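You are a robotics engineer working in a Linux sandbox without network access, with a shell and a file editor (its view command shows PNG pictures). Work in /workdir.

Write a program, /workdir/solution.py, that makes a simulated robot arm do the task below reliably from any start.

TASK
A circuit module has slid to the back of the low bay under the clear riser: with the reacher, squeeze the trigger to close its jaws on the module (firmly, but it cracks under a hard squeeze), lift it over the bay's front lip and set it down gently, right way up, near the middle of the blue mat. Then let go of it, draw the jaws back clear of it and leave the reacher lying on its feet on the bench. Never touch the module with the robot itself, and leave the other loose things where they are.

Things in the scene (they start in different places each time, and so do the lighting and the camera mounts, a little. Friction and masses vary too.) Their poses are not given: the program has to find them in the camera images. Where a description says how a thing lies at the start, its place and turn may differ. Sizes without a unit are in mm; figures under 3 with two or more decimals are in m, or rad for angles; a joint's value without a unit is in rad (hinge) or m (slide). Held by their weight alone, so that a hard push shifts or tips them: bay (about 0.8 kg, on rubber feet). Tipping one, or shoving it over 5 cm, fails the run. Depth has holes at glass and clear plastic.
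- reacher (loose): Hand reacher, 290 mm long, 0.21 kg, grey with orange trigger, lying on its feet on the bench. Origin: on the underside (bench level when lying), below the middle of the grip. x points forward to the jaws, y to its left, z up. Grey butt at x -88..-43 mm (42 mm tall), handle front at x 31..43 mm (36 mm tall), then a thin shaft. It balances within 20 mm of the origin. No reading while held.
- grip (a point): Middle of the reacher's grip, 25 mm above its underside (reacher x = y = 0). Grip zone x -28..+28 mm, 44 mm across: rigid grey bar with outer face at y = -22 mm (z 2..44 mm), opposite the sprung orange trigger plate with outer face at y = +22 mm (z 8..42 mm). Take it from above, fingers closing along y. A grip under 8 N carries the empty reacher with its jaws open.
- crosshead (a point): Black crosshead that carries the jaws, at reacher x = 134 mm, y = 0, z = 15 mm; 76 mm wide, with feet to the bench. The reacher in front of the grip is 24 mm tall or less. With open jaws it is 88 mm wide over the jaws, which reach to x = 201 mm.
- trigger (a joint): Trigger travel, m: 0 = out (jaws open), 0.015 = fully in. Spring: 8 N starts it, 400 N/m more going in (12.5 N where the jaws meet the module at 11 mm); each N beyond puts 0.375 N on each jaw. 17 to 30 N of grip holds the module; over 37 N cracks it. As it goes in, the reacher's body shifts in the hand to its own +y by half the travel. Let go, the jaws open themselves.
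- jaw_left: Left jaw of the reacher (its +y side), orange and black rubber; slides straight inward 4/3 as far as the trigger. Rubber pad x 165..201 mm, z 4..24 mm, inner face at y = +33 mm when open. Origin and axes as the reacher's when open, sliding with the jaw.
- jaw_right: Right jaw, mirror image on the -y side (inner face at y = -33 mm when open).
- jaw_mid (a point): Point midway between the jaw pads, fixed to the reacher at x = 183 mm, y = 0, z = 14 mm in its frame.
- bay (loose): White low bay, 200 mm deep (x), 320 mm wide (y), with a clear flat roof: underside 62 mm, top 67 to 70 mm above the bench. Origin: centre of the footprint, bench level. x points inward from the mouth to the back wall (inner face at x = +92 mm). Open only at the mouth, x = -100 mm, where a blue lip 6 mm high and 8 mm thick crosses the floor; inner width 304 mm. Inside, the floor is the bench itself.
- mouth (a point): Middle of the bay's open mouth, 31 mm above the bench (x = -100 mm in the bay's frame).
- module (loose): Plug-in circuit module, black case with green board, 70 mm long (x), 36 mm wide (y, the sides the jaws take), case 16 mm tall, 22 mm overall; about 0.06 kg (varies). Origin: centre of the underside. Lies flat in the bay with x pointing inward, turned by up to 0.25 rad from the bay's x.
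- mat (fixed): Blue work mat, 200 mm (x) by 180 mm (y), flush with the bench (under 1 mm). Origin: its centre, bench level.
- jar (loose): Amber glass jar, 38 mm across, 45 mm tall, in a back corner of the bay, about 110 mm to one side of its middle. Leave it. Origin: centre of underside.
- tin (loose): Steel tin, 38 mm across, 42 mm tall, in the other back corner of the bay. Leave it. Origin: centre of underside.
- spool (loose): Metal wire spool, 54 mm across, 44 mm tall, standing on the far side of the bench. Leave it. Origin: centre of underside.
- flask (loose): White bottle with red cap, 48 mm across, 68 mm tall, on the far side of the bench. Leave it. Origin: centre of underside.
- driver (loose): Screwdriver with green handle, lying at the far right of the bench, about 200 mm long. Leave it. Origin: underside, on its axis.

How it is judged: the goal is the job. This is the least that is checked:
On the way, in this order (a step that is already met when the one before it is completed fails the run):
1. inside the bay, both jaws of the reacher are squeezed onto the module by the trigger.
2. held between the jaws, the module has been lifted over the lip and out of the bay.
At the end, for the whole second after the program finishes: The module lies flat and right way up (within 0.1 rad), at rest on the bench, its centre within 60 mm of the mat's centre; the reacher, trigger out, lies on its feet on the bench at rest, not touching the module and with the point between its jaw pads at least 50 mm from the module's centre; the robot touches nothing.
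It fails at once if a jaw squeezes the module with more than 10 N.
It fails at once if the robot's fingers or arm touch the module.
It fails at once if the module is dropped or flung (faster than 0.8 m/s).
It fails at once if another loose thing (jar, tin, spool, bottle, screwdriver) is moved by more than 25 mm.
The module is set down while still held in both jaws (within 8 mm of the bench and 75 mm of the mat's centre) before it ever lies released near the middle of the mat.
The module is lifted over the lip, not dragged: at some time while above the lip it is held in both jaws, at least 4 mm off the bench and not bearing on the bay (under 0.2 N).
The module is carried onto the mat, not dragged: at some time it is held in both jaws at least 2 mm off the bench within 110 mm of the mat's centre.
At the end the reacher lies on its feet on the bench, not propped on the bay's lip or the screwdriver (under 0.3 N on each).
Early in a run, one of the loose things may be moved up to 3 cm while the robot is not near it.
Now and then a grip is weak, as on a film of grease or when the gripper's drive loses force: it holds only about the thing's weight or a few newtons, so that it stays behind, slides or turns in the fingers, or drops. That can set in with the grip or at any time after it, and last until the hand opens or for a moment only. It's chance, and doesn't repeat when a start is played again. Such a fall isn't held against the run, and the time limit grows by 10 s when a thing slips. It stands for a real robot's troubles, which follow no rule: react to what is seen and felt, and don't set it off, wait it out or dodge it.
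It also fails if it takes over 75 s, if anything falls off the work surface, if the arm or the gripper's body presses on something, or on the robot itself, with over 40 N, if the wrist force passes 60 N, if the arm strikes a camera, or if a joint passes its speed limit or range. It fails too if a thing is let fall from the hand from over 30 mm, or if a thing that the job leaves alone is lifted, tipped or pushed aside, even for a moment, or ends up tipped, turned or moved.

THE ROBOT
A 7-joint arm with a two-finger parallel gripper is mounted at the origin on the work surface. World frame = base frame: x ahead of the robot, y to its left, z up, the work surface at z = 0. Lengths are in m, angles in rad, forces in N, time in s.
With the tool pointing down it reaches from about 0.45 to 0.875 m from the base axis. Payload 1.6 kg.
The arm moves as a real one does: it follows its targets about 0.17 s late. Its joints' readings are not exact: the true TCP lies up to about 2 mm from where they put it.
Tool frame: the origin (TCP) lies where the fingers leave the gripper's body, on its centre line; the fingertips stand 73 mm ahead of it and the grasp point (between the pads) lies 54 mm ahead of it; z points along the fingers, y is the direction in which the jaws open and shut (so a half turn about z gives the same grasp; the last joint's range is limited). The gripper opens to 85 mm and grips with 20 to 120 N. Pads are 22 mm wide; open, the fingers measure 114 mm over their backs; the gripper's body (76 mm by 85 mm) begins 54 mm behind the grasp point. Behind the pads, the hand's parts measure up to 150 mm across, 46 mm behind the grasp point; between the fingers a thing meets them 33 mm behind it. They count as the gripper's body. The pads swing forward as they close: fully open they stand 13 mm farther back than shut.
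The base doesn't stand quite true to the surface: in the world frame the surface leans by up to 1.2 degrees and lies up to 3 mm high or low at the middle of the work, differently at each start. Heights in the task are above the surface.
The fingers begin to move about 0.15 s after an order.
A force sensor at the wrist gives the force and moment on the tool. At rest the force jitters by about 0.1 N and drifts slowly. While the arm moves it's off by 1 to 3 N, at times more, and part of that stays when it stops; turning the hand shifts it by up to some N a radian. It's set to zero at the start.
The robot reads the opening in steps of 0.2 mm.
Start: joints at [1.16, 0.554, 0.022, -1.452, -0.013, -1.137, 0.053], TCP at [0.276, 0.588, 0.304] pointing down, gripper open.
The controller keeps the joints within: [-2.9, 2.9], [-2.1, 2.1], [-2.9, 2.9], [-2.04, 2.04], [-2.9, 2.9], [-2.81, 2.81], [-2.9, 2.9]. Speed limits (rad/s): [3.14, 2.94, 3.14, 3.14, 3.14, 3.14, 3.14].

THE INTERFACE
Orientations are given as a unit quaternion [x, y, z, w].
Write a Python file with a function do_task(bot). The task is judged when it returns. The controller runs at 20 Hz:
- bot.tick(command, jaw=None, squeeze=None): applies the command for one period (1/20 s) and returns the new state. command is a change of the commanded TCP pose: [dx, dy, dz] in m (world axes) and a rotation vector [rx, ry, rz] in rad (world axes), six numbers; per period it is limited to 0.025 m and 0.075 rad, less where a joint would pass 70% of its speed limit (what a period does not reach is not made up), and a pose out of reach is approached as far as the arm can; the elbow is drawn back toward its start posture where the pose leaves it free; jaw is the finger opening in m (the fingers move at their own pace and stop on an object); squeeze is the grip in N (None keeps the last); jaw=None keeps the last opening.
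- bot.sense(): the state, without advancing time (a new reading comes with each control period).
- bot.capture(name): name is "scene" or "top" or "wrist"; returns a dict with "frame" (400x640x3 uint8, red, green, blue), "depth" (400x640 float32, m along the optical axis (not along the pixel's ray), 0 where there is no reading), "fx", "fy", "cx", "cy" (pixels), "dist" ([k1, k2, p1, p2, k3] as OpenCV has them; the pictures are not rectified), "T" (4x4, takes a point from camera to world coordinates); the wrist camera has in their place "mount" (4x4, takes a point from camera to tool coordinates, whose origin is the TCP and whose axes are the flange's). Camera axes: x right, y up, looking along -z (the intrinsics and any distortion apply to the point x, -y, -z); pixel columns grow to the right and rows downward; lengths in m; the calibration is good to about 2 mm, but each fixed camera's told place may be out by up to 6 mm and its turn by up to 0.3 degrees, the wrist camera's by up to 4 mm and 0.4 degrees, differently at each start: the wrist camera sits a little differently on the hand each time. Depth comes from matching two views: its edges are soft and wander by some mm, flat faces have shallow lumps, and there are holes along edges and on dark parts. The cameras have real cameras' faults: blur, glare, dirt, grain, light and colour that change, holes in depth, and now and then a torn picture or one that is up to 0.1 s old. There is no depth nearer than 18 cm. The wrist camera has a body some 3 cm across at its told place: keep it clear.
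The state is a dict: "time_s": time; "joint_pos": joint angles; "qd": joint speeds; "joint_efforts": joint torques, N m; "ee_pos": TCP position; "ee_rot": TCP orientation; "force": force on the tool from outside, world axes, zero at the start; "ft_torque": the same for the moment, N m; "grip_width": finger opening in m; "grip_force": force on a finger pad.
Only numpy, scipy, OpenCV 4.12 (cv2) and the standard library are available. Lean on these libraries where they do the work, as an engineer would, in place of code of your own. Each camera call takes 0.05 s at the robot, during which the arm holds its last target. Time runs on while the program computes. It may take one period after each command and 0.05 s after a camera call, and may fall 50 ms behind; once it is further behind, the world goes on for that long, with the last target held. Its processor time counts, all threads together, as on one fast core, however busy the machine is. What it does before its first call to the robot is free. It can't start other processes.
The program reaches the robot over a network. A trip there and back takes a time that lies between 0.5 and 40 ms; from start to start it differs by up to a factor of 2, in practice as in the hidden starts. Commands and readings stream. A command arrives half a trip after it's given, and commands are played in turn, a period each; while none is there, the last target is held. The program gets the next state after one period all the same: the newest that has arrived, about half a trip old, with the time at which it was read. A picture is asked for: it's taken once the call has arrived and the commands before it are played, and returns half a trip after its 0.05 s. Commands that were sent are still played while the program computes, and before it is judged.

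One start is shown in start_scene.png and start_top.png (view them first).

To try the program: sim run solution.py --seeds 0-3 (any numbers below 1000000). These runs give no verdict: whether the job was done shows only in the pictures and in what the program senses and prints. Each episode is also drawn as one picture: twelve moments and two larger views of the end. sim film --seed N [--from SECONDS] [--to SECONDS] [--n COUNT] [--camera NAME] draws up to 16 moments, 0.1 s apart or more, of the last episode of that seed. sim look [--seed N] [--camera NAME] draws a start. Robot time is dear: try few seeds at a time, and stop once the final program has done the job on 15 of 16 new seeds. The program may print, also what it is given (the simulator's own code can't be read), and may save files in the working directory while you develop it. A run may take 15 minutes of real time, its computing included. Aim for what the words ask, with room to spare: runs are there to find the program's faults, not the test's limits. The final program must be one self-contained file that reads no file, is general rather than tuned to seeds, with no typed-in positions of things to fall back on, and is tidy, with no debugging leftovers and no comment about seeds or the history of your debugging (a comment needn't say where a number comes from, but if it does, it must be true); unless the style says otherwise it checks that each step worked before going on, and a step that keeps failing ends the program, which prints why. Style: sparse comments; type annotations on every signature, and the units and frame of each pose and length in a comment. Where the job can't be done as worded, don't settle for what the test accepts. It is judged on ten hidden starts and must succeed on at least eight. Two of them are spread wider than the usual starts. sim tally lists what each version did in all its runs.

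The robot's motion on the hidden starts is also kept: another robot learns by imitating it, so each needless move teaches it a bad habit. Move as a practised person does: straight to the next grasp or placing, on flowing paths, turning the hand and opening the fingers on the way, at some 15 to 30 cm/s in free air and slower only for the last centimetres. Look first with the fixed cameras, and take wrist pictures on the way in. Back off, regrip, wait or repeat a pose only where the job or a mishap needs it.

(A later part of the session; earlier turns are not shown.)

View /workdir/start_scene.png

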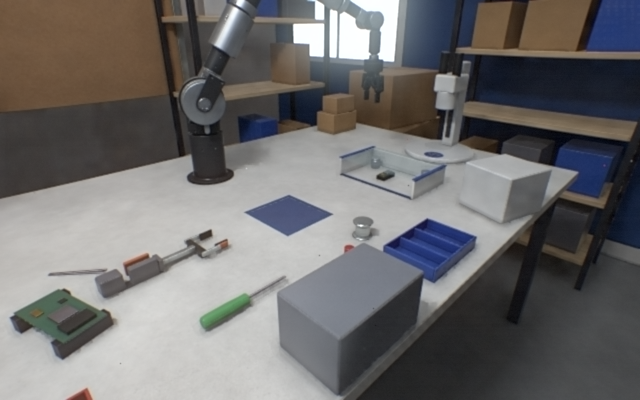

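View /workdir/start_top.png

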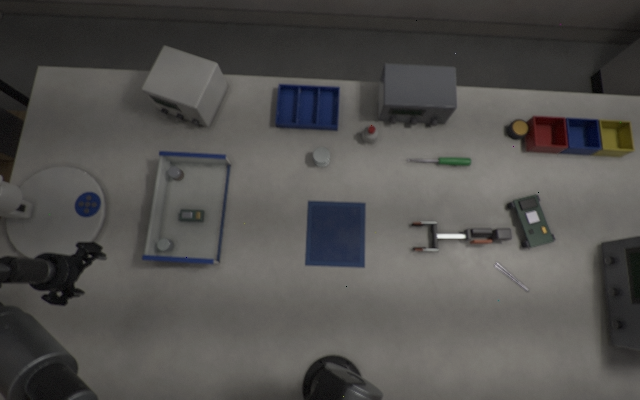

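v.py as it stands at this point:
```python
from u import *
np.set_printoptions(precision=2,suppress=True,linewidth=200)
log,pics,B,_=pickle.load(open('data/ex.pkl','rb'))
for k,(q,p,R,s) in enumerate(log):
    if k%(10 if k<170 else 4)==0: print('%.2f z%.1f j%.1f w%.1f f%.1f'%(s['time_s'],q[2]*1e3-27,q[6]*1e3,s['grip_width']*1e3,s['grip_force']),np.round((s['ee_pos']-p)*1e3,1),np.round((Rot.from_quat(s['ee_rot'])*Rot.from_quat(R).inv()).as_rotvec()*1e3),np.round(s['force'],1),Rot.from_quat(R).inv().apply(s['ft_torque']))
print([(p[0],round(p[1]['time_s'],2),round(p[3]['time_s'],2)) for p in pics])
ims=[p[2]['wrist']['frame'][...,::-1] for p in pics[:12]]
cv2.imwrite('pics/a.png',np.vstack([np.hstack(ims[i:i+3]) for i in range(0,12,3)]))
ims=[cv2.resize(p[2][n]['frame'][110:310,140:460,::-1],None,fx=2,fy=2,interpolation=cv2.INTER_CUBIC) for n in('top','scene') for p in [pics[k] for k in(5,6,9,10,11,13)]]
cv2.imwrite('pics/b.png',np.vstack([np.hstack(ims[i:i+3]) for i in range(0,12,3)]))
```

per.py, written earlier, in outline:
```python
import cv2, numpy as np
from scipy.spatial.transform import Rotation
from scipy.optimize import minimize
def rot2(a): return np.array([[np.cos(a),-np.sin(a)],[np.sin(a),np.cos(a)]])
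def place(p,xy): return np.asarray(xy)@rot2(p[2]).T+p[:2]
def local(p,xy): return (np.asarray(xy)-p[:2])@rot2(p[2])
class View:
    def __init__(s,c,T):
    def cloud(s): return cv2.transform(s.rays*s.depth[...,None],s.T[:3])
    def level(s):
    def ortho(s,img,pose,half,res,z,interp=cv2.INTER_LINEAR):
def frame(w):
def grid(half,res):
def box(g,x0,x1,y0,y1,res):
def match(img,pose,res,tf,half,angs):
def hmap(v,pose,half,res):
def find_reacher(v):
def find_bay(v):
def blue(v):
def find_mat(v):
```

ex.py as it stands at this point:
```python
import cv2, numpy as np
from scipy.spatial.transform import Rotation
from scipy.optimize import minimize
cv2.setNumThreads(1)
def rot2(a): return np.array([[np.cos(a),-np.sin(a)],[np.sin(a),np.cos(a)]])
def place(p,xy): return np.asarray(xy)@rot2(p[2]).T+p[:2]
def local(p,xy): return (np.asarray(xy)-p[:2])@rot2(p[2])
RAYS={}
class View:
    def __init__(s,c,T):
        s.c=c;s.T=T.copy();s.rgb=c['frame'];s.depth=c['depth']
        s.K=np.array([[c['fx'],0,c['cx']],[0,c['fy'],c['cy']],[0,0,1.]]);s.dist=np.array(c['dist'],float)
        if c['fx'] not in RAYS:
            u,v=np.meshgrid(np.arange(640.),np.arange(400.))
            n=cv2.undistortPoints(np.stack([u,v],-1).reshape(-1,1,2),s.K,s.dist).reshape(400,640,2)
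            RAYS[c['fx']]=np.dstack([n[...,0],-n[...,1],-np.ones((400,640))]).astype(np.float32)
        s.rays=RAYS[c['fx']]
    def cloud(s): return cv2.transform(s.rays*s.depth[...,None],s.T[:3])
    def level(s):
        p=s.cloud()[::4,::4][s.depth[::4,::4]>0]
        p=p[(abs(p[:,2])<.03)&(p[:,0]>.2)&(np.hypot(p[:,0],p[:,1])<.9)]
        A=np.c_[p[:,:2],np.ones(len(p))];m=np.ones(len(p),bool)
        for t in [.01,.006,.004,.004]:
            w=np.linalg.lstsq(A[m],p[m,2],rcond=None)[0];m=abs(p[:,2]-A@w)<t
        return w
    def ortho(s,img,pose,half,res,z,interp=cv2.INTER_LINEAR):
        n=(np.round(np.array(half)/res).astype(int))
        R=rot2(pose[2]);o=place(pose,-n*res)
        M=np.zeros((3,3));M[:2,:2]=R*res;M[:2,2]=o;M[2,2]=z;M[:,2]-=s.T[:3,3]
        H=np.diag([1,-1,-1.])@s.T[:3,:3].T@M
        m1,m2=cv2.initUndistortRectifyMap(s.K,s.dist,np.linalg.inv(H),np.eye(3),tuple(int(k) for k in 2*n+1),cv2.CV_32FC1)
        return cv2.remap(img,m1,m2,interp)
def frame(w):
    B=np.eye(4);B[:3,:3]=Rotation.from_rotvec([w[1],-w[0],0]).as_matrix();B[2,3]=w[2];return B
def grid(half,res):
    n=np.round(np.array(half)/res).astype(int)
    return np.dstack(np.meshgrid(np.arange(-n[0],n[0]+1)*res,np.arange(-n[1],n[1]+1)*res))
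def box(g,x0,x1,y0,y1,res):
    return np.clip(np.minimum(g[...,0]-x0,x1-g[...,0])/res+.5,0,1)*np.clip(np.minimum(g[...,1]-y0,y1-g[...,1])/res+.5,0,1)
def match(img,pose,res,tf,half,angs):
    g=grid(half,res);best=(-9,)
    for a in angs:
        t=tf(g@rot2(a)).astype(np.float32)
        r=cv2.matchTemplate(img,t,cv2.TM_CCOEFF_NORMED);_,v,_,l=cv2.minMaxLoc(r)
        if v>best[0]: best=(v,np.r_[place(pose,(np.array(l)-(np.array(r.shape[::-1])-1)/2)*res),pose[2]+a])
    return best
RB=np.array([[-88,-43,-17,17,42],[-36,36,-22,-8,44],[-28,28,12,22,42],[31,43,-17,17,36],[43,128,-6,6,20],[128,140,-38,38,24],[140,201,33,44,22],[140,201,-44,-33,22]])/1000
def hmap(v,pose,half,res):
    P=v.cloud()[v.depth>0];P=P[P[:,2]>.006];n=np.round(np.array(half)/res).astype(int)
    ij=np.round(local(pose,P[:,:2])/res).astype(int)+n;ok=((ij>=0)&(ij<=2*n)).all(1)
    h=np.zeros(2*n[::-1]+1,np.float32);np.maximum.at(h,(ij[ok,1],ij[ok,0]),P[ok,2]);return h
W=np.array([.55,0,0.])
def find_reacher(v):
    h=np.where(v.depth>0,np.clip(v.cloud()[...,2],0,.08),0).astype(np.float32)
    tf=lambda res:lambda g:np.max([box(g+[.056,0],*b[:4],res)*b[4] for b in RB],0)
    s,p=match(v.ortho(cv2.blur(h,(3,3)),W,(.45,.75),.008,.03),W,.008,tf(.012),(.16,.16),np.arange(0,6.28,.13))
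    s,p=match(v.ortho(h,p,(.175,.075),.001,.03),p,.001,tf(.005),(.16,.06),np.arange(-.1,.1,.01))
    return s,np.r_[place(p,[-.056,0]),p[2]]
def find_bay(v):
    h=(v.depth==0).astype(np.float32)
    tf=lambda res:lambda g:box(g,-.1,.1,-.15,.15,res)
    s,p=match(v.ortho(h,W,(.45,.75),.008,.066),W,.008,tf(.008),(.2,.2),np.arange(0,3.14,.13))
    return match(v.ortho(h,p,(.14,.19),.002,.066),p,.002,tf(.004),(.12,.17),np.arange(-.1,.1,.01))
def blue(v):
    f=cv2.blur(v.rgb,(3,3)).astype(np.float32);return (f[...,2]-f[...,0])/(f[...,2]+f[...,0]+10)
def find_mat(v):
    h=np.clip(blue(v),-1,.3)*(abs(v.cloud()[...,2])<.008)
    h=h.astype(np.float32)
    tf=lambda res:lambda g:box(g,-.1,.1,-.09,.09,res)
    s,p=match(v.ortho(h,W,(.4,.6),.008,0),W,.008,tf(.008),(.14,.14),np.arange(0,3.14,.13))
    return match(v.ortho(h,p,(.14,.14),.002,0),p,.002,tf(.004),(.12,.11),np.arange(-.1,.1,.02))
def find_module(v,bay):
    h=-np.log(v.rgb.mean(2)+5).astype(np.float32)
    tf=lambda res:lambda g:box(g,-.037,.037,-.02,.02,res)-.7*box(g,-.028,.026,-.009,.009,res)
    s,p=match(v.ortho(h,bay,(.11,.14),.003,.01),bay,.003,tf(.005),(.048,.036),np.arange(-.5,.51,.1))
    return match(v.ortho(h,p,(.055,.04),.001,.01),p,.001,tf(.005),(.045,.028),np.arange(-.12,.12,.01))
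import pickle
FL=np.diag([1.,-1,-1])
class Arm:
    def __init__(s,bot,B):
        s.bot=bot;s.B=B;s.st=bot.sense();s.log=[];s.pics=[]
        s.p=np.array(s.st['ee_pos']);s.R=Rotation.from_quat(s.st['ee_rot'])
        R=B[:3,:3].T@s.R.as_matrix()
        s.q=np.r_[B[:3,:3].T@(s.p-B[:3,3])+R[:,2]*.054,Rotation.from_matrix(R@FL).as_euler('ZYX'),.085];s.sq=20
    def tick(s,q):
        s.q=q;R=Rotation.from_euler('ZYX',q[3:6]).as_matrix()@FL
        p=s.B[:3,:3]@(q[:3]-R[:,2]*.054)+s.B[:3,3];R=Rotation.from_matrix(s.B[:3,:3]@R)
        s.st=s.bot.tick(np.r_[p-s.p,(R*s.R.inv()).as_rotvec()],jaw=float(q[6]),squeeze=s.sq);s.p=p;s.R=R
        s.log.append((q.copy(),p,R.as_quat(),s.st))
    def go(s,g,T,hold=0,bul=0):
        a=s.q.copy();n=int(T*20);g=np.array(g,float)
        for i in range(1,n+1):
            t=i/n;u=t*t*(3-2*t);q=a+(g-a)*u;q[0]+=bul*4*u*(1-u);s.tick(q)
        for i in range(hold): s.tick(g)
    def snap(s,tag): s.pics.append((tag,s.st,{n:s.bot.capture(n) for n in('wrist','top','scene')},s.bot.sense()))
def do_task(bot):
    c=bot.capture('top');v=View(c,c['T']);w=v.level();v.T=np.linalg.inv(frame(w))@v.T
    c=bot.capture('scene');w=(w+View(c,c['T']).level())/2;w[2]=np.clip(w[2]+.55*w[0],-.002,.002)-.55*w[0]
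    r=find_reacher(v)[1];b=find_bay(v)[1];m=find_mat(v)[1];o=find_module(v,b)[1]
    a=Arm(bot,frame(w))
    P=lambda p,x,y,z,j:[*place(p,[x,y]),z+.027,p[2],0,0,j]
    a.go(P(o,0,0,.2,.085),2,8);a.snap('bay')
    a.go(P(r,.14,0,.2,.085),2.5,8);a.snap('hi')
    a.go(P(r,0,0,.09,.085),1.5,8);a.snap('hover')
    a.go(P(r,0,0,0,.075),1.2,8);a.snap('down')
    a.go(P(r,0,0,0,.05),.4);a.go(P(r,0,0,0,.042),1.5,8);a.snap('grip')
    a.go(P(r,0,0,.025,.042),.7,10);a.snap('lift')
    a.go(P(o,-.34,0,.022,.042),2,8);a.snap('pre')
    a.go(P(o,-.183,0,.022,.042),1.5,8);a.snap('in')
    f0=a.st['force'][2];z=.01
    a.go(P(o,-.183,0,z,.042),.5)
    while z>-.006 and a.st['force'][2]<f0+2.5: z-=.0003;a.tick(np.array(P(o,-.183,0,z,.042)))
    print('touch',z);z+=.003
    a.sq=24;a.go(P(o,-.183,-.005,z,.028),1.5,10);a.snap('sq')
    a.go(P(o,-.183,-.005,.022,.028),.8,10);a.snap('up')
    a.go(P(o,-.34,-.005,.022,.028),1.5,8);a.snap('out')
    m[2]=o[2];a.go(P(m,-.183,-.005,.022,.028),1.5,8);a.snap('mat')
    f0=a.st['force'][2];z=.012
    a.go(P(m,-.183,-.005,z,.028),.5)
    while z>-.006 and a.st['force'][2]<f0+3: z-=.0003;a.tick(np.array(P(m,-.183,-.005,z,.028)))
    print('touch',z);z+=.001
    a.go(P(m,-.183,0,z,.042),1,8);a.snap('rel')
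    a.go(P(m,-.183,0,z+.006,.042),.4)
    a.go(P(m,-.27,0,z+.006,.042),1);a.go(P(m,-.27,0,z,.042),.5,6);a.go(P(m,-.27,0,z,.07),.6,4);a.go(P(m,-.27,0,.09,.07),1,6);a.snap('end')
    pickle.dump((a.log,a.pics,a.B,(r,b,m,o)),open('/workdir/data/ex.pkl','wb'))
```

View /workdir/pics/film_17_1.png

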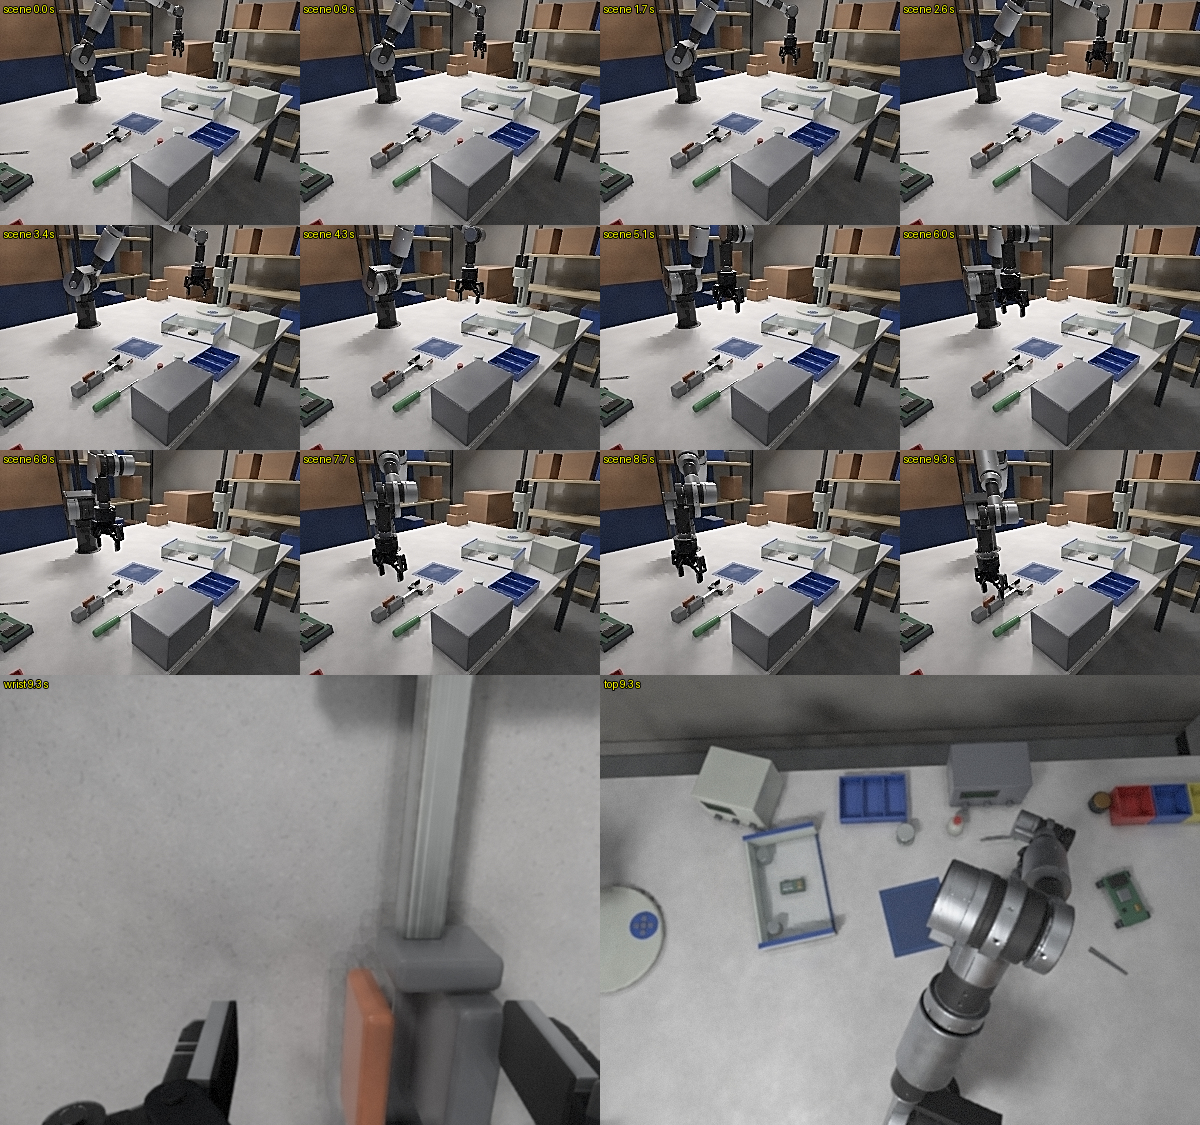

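```bash
cd /workdir; python3 - <<'E'
s=open('ex.py').read()
s=s.replace("a.snap('hi')\n","""a.snap('hi')
    c=a.pics[-1][2]['wrist'];T=np.eye(4);T[:3,:3]=Rotation.from_quat(a.st['ee_rot']).as_matrix();T[:3,3]=a.st['ee_pos']
    v=View(c,np.linalg.inv(a.B)@T@c['mount']);w=v.level();dz=w@[*r[:2],1];print('lev',w,dz);v.T[2,3]-=dz
    sc,r2=find_reacher(v);print(r,r2,sc);r=r2
    P=lambda p,x,y,z,j:[*place(p,[x,y]),z+.027+dz,p[2],0,0,j]
    o=o2
""").replace("a.snap('bay')\n","""a.snap('bay')
    c=a.pics[-1][2]['wrist'];T=np.eye(4);T[:3,:3]=Rotation.from_quat(a.st['ee_rot']).as_matrix();T[:3,3]=a.st['ee_pos']
    v=View(c,np.linalg.inv(a.B)@T@c['mount']);sc,o2=find_module(v,b);print(o,o2,sc)
""").replace("def do_task(bot):","def task(bot):\n    global a").replace("s.log.append((q.copy(),p,R.as_quat(),s.st))","s.log.append((q.copy(),p,R.as_quat(),s.st));assert np.linalg.norm(s.st['force'])<25")
s=s[:s.index("    pickle.dump((a.log")]+"""def do_task(bot):
    try: task(bot)
    finally: pickle.dump((a.log,a.pics,a.B,0),open('/workdir/data/ex.pkl','wb'))
"""
open('ex.py','w').write(s)
E
rm pics/a.png pics/b.png; sim run ex.py --seeds 1; python3 v.py
```

```text
seed 1: stopped at 9.55 s: the program stopped with an error, or used up its computing time (9.55 s, 0.36 s of it while the program computed)
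  peaks (forces smoothed over 0.04 s; joint_speed as a share of its limit): {'wrist_N': 27.6, 'joint_speed': 0.7}
  printed:
    Traceback (most recent call last):
      File "/workdir/ex.py", line 134, in do_task
        try: task(bot)
             ~~~~^^^^^
      File "/workdir/ex.py", line 113, in task
        a.go(P(r,0,0,0,.075),1.2,8);a.snap('down')
        ~~~~^^^^^^^^^^^^^^^^^^^^^^^
      File "/workdir/ex.py", line 93, in go
        t=i/n;u=t*t*(3-2*t);q=a+(g-a)*u;q[0]+=bul*4*u*(1-u);s.tick(q)
                                                            ~~~~~~^^^
      File "/workdir/ex.py", line 89, in tick
        s.log.append((q.copy(),p,R.as_quat(),s.st));assert np.linalg.norm(s.st['force'])<25
                                                           ^^^^^^^^^^^^^^^^^^^^^^^^^^^^^^^^
    AssertionError
    [0.57594295 0.37039254 1.69      ] [0.57850463 0.35571899 1.71      ] 0.8264813423156738
    lev [-0.0032672  -0.00511064  0.00110882] 0.0008268578680038971
    [ 0.55817535 -0.30166561  1.81      ] [ 0.58356098 -0.33693882  4.88      ] 0.5665209889411926
seed 1 drawn, picture: /workdir/pics/film_18_1.png
1 run
0.39 z218.2 j85.0 w85.4 f0.0 [-0.5  0.4  0. ] [ 0. -0. -1.] [-0.  -0.  -0.1] [-0. -0.  0.]
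0.89 z214.9 j85.0 w85.0 f0.0 [-29.3  21.5   2.8] [ -0.  -2. -52.] [-0.2  0.2 -0. ] [ 0.01  0.02 -0.  ]
1.39 z208.4 j85.0 w85.0 f0.0 [-43.   31.5   5.2] [  1.  -3. -80.] [ 1.4  1.2 -0.1] [0.01 0.02 0.  ]
1.89 z202.4 j85.0 w85.0 f0.0 [-34.9  25.    4.1] [  2.  -3. -67.] [0.7 1.  0.9] [-0.03 -0.   -0.  ]
2.39 z200.0 j85.0 w85.0 f0.0 [-5.4  3.   1.2] [  1.  -1. -15.] [1.8 1.5 0.3] [-0.04 -0.02  0.04]
3.20 z200.0 j85.0 w85.0 f0.0 [0.7 5.4 0.5] [ 1. -0. -1.] [ 1.2  1.9 -0.2] [-0.01  0.01  0.01]
3.70 z200.0 j85.0 w85.0 f0.0 [ 3.9 41.   0.6] [ 0.  0. -8.] [ 1.1  1.5 -1. ] [-0.02  0.02  0.02]
4.20 z200.0 j85.0 w85.0 f0.0 [ 6.2 58.9  1.3] [  0.  -1. -13.] [1.  1.4 0. ] [-0.03  0.02  0.02]
4.70 z200.0 j85.0 w85.0 f0.0 [ 6.  57.5  1.5] [  0.  -1. -14.] [ 2.2  0.6 -1. ] [-0.04  0.02  0.03]
5.20 z200.0 j85.0 w85.0 f0.0 [ 2.9 36.4  1.8] [ -0.  -3. -10.] [1.  1.8 0.1] [-0.02 -0.02  0.02]
5.70 z200.0 j85.0 w85.0 f0.0 [-0.3  1.6  0.7] [ 0. -0. -3.] [ 1.1  1.6 -0.3] [-0.02 -0.01  0.02]
6.58 z191.9 j85.0 w85.0 f0.0 [-3.9 11.1  7.6] [  -2.    2. -189.] [0.5 2.8 0.5] [-0.02  0.04  0.03]
7.08 z145.4 j85.0 w85.0 f0.0 [-10.8  31.5  20.9] [ -17.    6. -852.] [1.1 4.5 1.4] [ 0.01 -0.03  0.05]
7.58 z98.9 j85.0 w85.0 f0.0 [-14.2  42.8  18.7] [  -51.    31. -1539.] [-0.7  5.1 -0.1] [ 0.03 -0.01  0.07]
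8.07 z90.8 j85.0 w85.0 f0.0 [-4.7 44.5  1.5] [  -30.    49. -1403.] [-1.8  6.3 -0.5] [ 0.02 -0.01  0.11]
8.83 z72.3 j82.9 w84.3 f0.0 [-4.5 40.8 23. ] [  -51.    29. -1401.] [-1.2  5.7  0.4] [ 0.03 -0.03  0.1 ]
9.33 z19.3 j77.1 w78.9 f0.0 [-4.9 44.3 28.3] [  -49.    31. -1400.] [-1.4  5.7  0.2] [ 0.03 -0.01  0.1 ]
[('bay', 2.74, 3.0), ('hi', 5.95, 6.2), ('hover', 8.22, 8.48)]
Traceback (most recent call last):
  File "/workdir/v.py", line 8, in <module>
    cv2.imwrite('pics/a.png',np.vstack([np.hstack(ims[i:i+3]) for i in range(0,12,3)]))
                                        ~~~~~~~~~^^^^^^^^^^^^
ValueError: need at least one array to concatenate
```

```bash
cd /workdir; cp data/ex.pkl data/ex0.pkl; cat > v2.py <<'E'
from per import *
import pickle
np.set_printoptions(precision=4,suppress=True,linewidth=200)
log,pics,B,_=pickle.load(open('data/ex0.pkl','rb'))
ims=[];hs=[];os_=[]
r=np.array([ 0.55817535,-0.30166561,1.81]);o=np.array([0.57594295,0.37039254,1.69])
for tag,st,cs,st2 in pics:
    c=cs['wrist'];T=np.eye(4);T[:3,:3]=Rotation.from_quat(st['ee_rot']).as_matrix();T[:3,3]=st['ee_pos'];print(st['ee_pos']-st2['ee_pos'])
    v=View(c,np.linalg.inv(B)@T@c['mount']);print(v.level())
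    h=v.cloud()[...,2];hc=cv2.applyColorMap(np.clip((h+.01)/.07*255,0,255).astype(np.uint8),cv2.COLORMAP_JET);hc[c['depth']==0]=0
    ims.append(v.rgb[...,::-1]);hs.append(hc)
    im=v.ortho(v.rgb,o if tag=='bay' else r,(.2,.125),.000625,.02 if tag=='bay' else .042)[:400,:640,::-1].copy();im[200]=255;im[:,320]=255;os_.append(im)
    c=cs['top'];v=View(c,c['T']);w=v.level();v.T=np.linalg.inv(frame(w))@v.T;b=find_bay(v)[1];print(tag,find_reacher(v),b,find_module(v,b))
    c=cs['scene'];v=View(c,c['T']);w=v.level();v.T=np.linalg.inv(frame(w))@v.T;print('  scene mat',find_mat(v))
cv2.imwrite('pics/a.png',np.vstack([np.hstack(ims),np.hstack(hs),np.hstack(os_)]))
# kinematics
from scipy.optimize import least_squares
Q=np.array([l[3]['joint_pos'] for l in log]);P=np.array([l[3]['ee_pos'] for l in log]);RR=Rotation.from_quat([l[3]['ee_rot'] for l in log])
print(Q[::20])
import itertools
for sg in itertools.product([1,-1],repeat=6):
    R=Rotation.identity()
    for k,(ax,s) in enumerate(zip('zyzyzyz',(1,)+sg)): R=R*Rotation.from_euler(ax,s*Q[:,k])
    d=(R.inv()*RR);e=(d*d[0].inv()).magnitude().max()
    if e<.02: print(sg,e,d[0].as_rotvec())
E
python3 v2.py
```

View /workdir/pics/a.png

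```text
[-0.0004  0.0007  0.0002]
[-0.0051 -0.0054  0.0028]
bay (0.859188437461853, array([ 0.5825, -0.3106,  1.83  ])) [0.5713 0.3657 1.75  ] (0.8633204102516174, array([0.5757, 0.3697, 1.68  ]))
  scene mat (0.8837177753448486, array([0.4814, 0.003 , 0.2   ]))
[-0.0002  0.      0.0001]
[-0.0033 -0.0051  0.0011]
hi (0.5685663819313049, array([0.396 , 0.4077, 1.85  ])) [0.5696 0.3715 1.75  ] (0.8659788370132446, array([0.576 , 0.3696, 1.68  ]))
  scene mat (0.884109616279602, array([0.4814, 0.003 , 0.2   ]))
[-0.0005  0.0004 -0.0042]
[ 0.0039  0.0013 -0.0017]
hover (0.5455684661865234, array([0.4434, 0.2976, 5.07  ])) [0.5715 0.3717 1.75  ] (0.8647823333740234, array([0.576 , 0.3694, 1.69  ]))
  scene mat (0.8826563358306885, array([0.4814, 0.003 , 0.2   ]))
[[ 1.1602  0.5544  0.0224 -1.4515 -0.0129 -1.1366  0.0528]
 [ 0.9149  0.539   0.0424 -1.4957 -0.0157 -1.1062 -0.3938]
 [ 0.552   0.6283  0.0979 -1.3753 -0.0492 -1.1502 -1.0234]
 [ 0.5019  0.5875  0.0698 -1.4515 -0.0303 -1.1159 -1.1281]
 [ 0.1345  0.4216 -0.0311 -1.7387  0.0212 -0.9963 -1.6698]
 [-0.2     0.4377 -0.0706 -1.7206  0.0344 -1.0007 -2.0902]
 [-0.4073  0.505   0.1036 -1.6973 -0.0673 -0.9624 -2.7696]
 [-1.3122  1.4645  1.9349 -1.8209 -1.317  -1.9239 -2.898 ]
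 [-1.3093  1.545   1.906  -1.8551 -1.4176 -1.9272 -2.8993]]
(1, 1, -1, 1, -1, 1) 7.056815772682516e-16 [0.     0.     3.1414]
```

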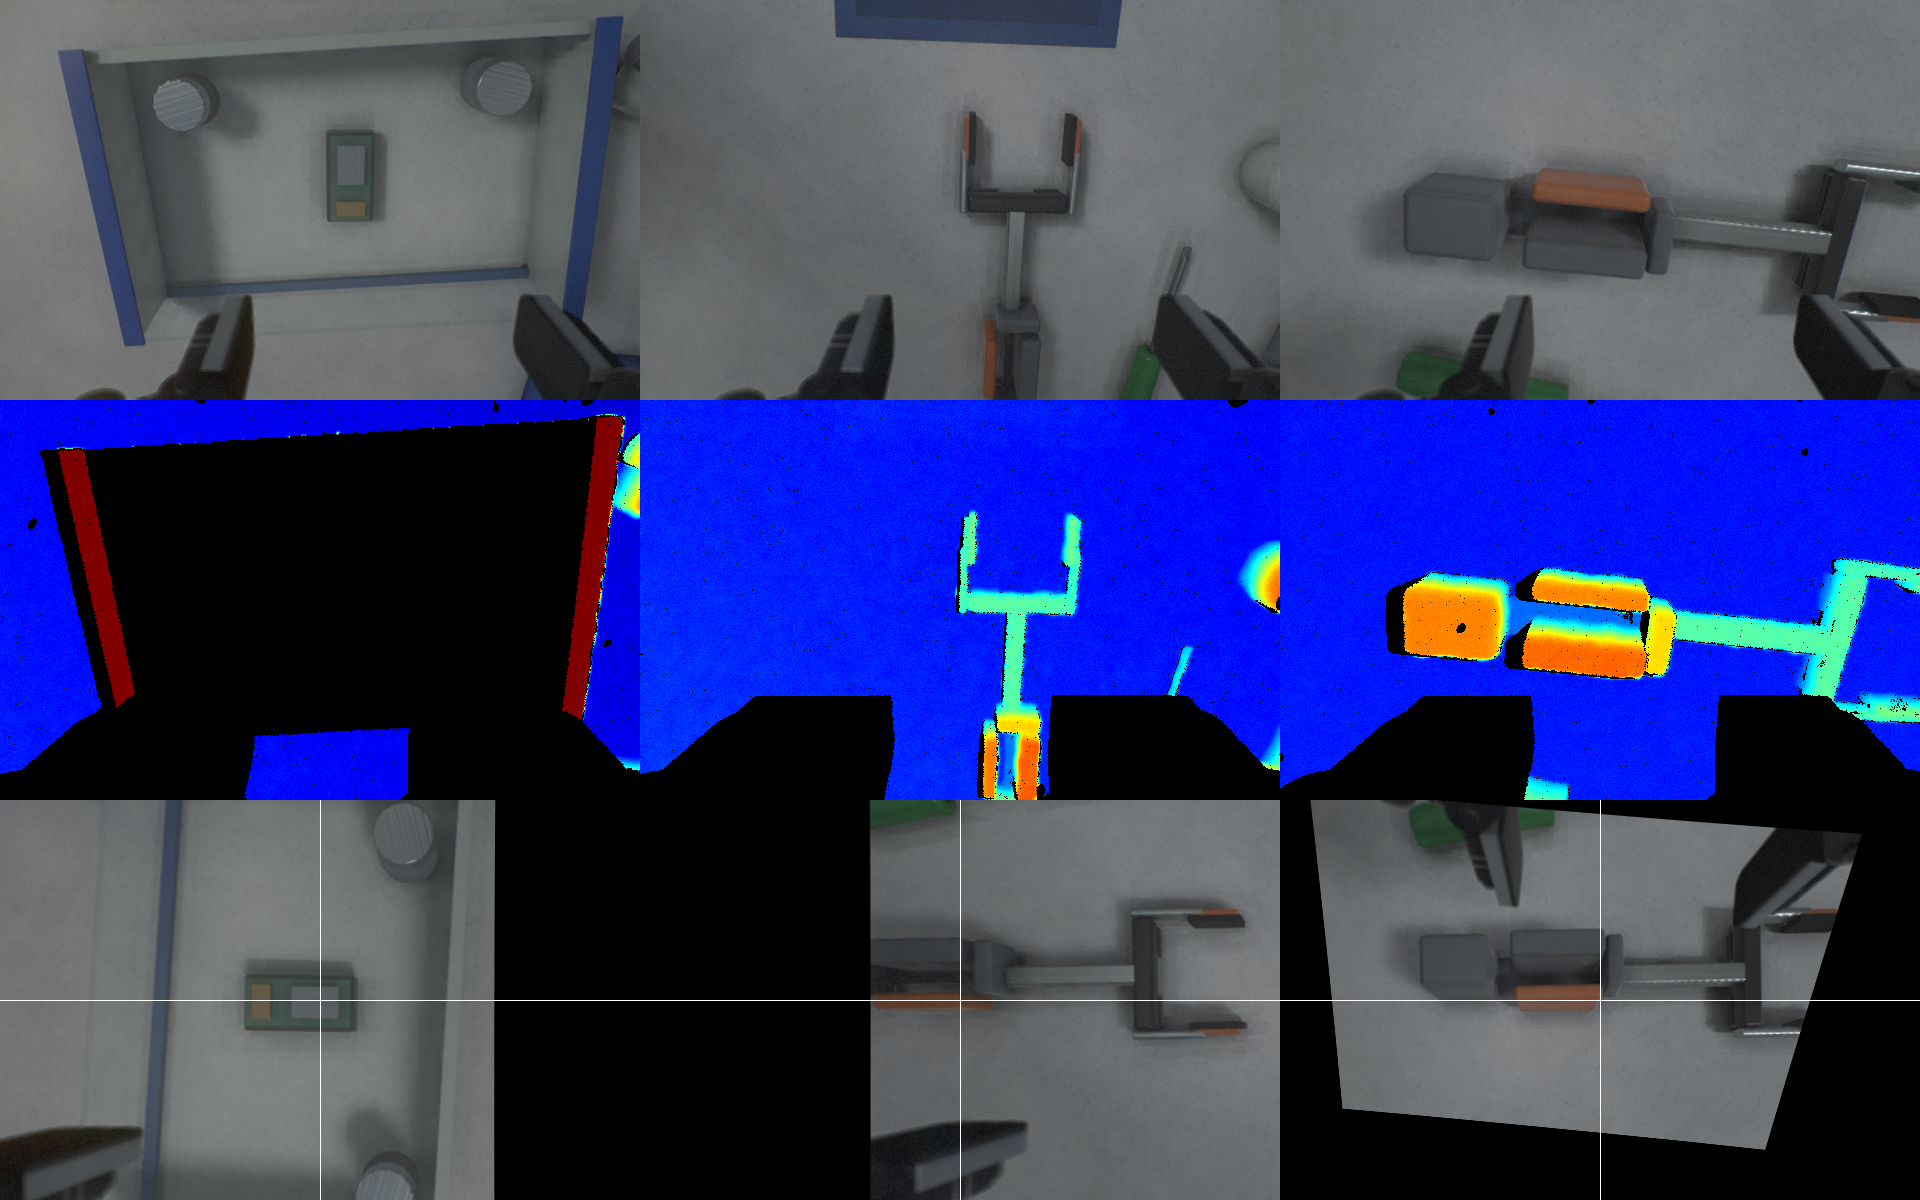

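```bash
cd /workdir; cat > k.py <<'E'
from per import *
import pickle
np.set_printoptions(precision=4,suppress=True,linewidth=200)
log,pics,B,_=pickle.load(open('data/ex0.pkl','rb'))
Q=np.array([l[3]['joint_pos'] for l in log]);P=np.array([l[3]['ee_pos'] for l in log])
R=Rotation.identity();Rs=[]
for k,(ax,s) in enumerate(zip('zyzyzyz',(1,1,1,-1,1,-1,1))): R=R*Rotation.from_euler(ax,s*Q[:,k]);Rs.append(R.as_matrix())
for cols in ([(0,2),(2,2),(4,2),(6,2)],[(0,2),(2,2),(4,2),(6,2),(0,0),(0,1),(1,0),(2,0),(2,1),(3,0),(4,0),(4,1),(5,0)]):
    A=np.stack([Rs[i][:,:,j].ravel() for i,j in cols],1);x=np.linalg.lstsq(A,P.ravel(),rcond=None)[0];print(x,abs(A@x-P.ravel()).max())
E
python3 k.py
python3 - <<'E'
s=open('ex.py').read()
s=s.replace("sc,r2=find_reacher(v);","""h=np.where(v.depth>0,np.clip(v.cloud()[...,2],0,.02),0).astype(np.float32);p=np.r_[place(r,[.13,0]),r[2]]
    sc,p=match(v.ortho(h,p,(.14,.11),.001,.02),p,.001,lambda g:np.max([box(g+[.13,0],*b[:4],.003) for b in RB],0),(.085,.06),np.arange(-.2,.2,.01));r2=np.r_[place(p,[-.13,0]),p[2]]
    """)
open('ex.py','w').write(s)
E
rm pics/a.png; sim run ex.py --seeds 1; python3 v.py
```

```text
[-2.1694  0.5256  0.3857 -2.1801] 0.0708927152261889
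[ 0.281   0.5116  0.4172  0.2359  0.      0.0827 -0.      0.     -0.0644  0.     -0.     -0.0459  0.    ] 1.6653345369377348e-15
seed 1: stopped at 38.79 s: the program stopped with an error, or used up its computing time (38.79 s, 0.36 s of it while the program computed)
  peaks (forces smoothed over 0.04 s; joint_speed as a share of its limit): {'wrist_N': 11.27, 'joint_speed': 0.25}
  printed:
    Traceback (most recent call last):
      File "/workdir/ex.py", line 137, in do_task
        finally: pickle.dump((a.log,a.pics,a.B,0),open('/workdir/data/ex.pkl','wb'))
                 ~~~~~~~~~~~^^^^^^^^^^^^^^^^^^^^^^^^^^^^^^^^^^^^^^^^^^^^^^^^^^^^^^^^
    OSError: [Errno 27] File too large
    [0.57594295 0.37039254 1.69      ] [0.57850463 0.35571899 1.71      ] 0.8279569745063782
    lev [-0.00306336 -0.00516048  0.00097859] 0.0008254356693884349
    [ 0.55817535 -0.30166561  1.81      ] [ 0.58049949 -0.3239859   1.79      ] 0.867370069026947
    touch -0.0031999999999999967
    touch -0.0002999999999999966
seed 1 drawn, picture: /workdir/pics/film_19_1.png
1 run
Traceback (most recent call last):
  File "/workdir/v.py", line 3, in <module>
    log,pics,B,_=pickle.load(open('data/ex.pkl','rb'))
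                 ~~~~~~~~~~~^^^^^^^^^^^^^^^^^^^^^^^^^^
_pickle.UnpicklingError: pickle data was truncated
```

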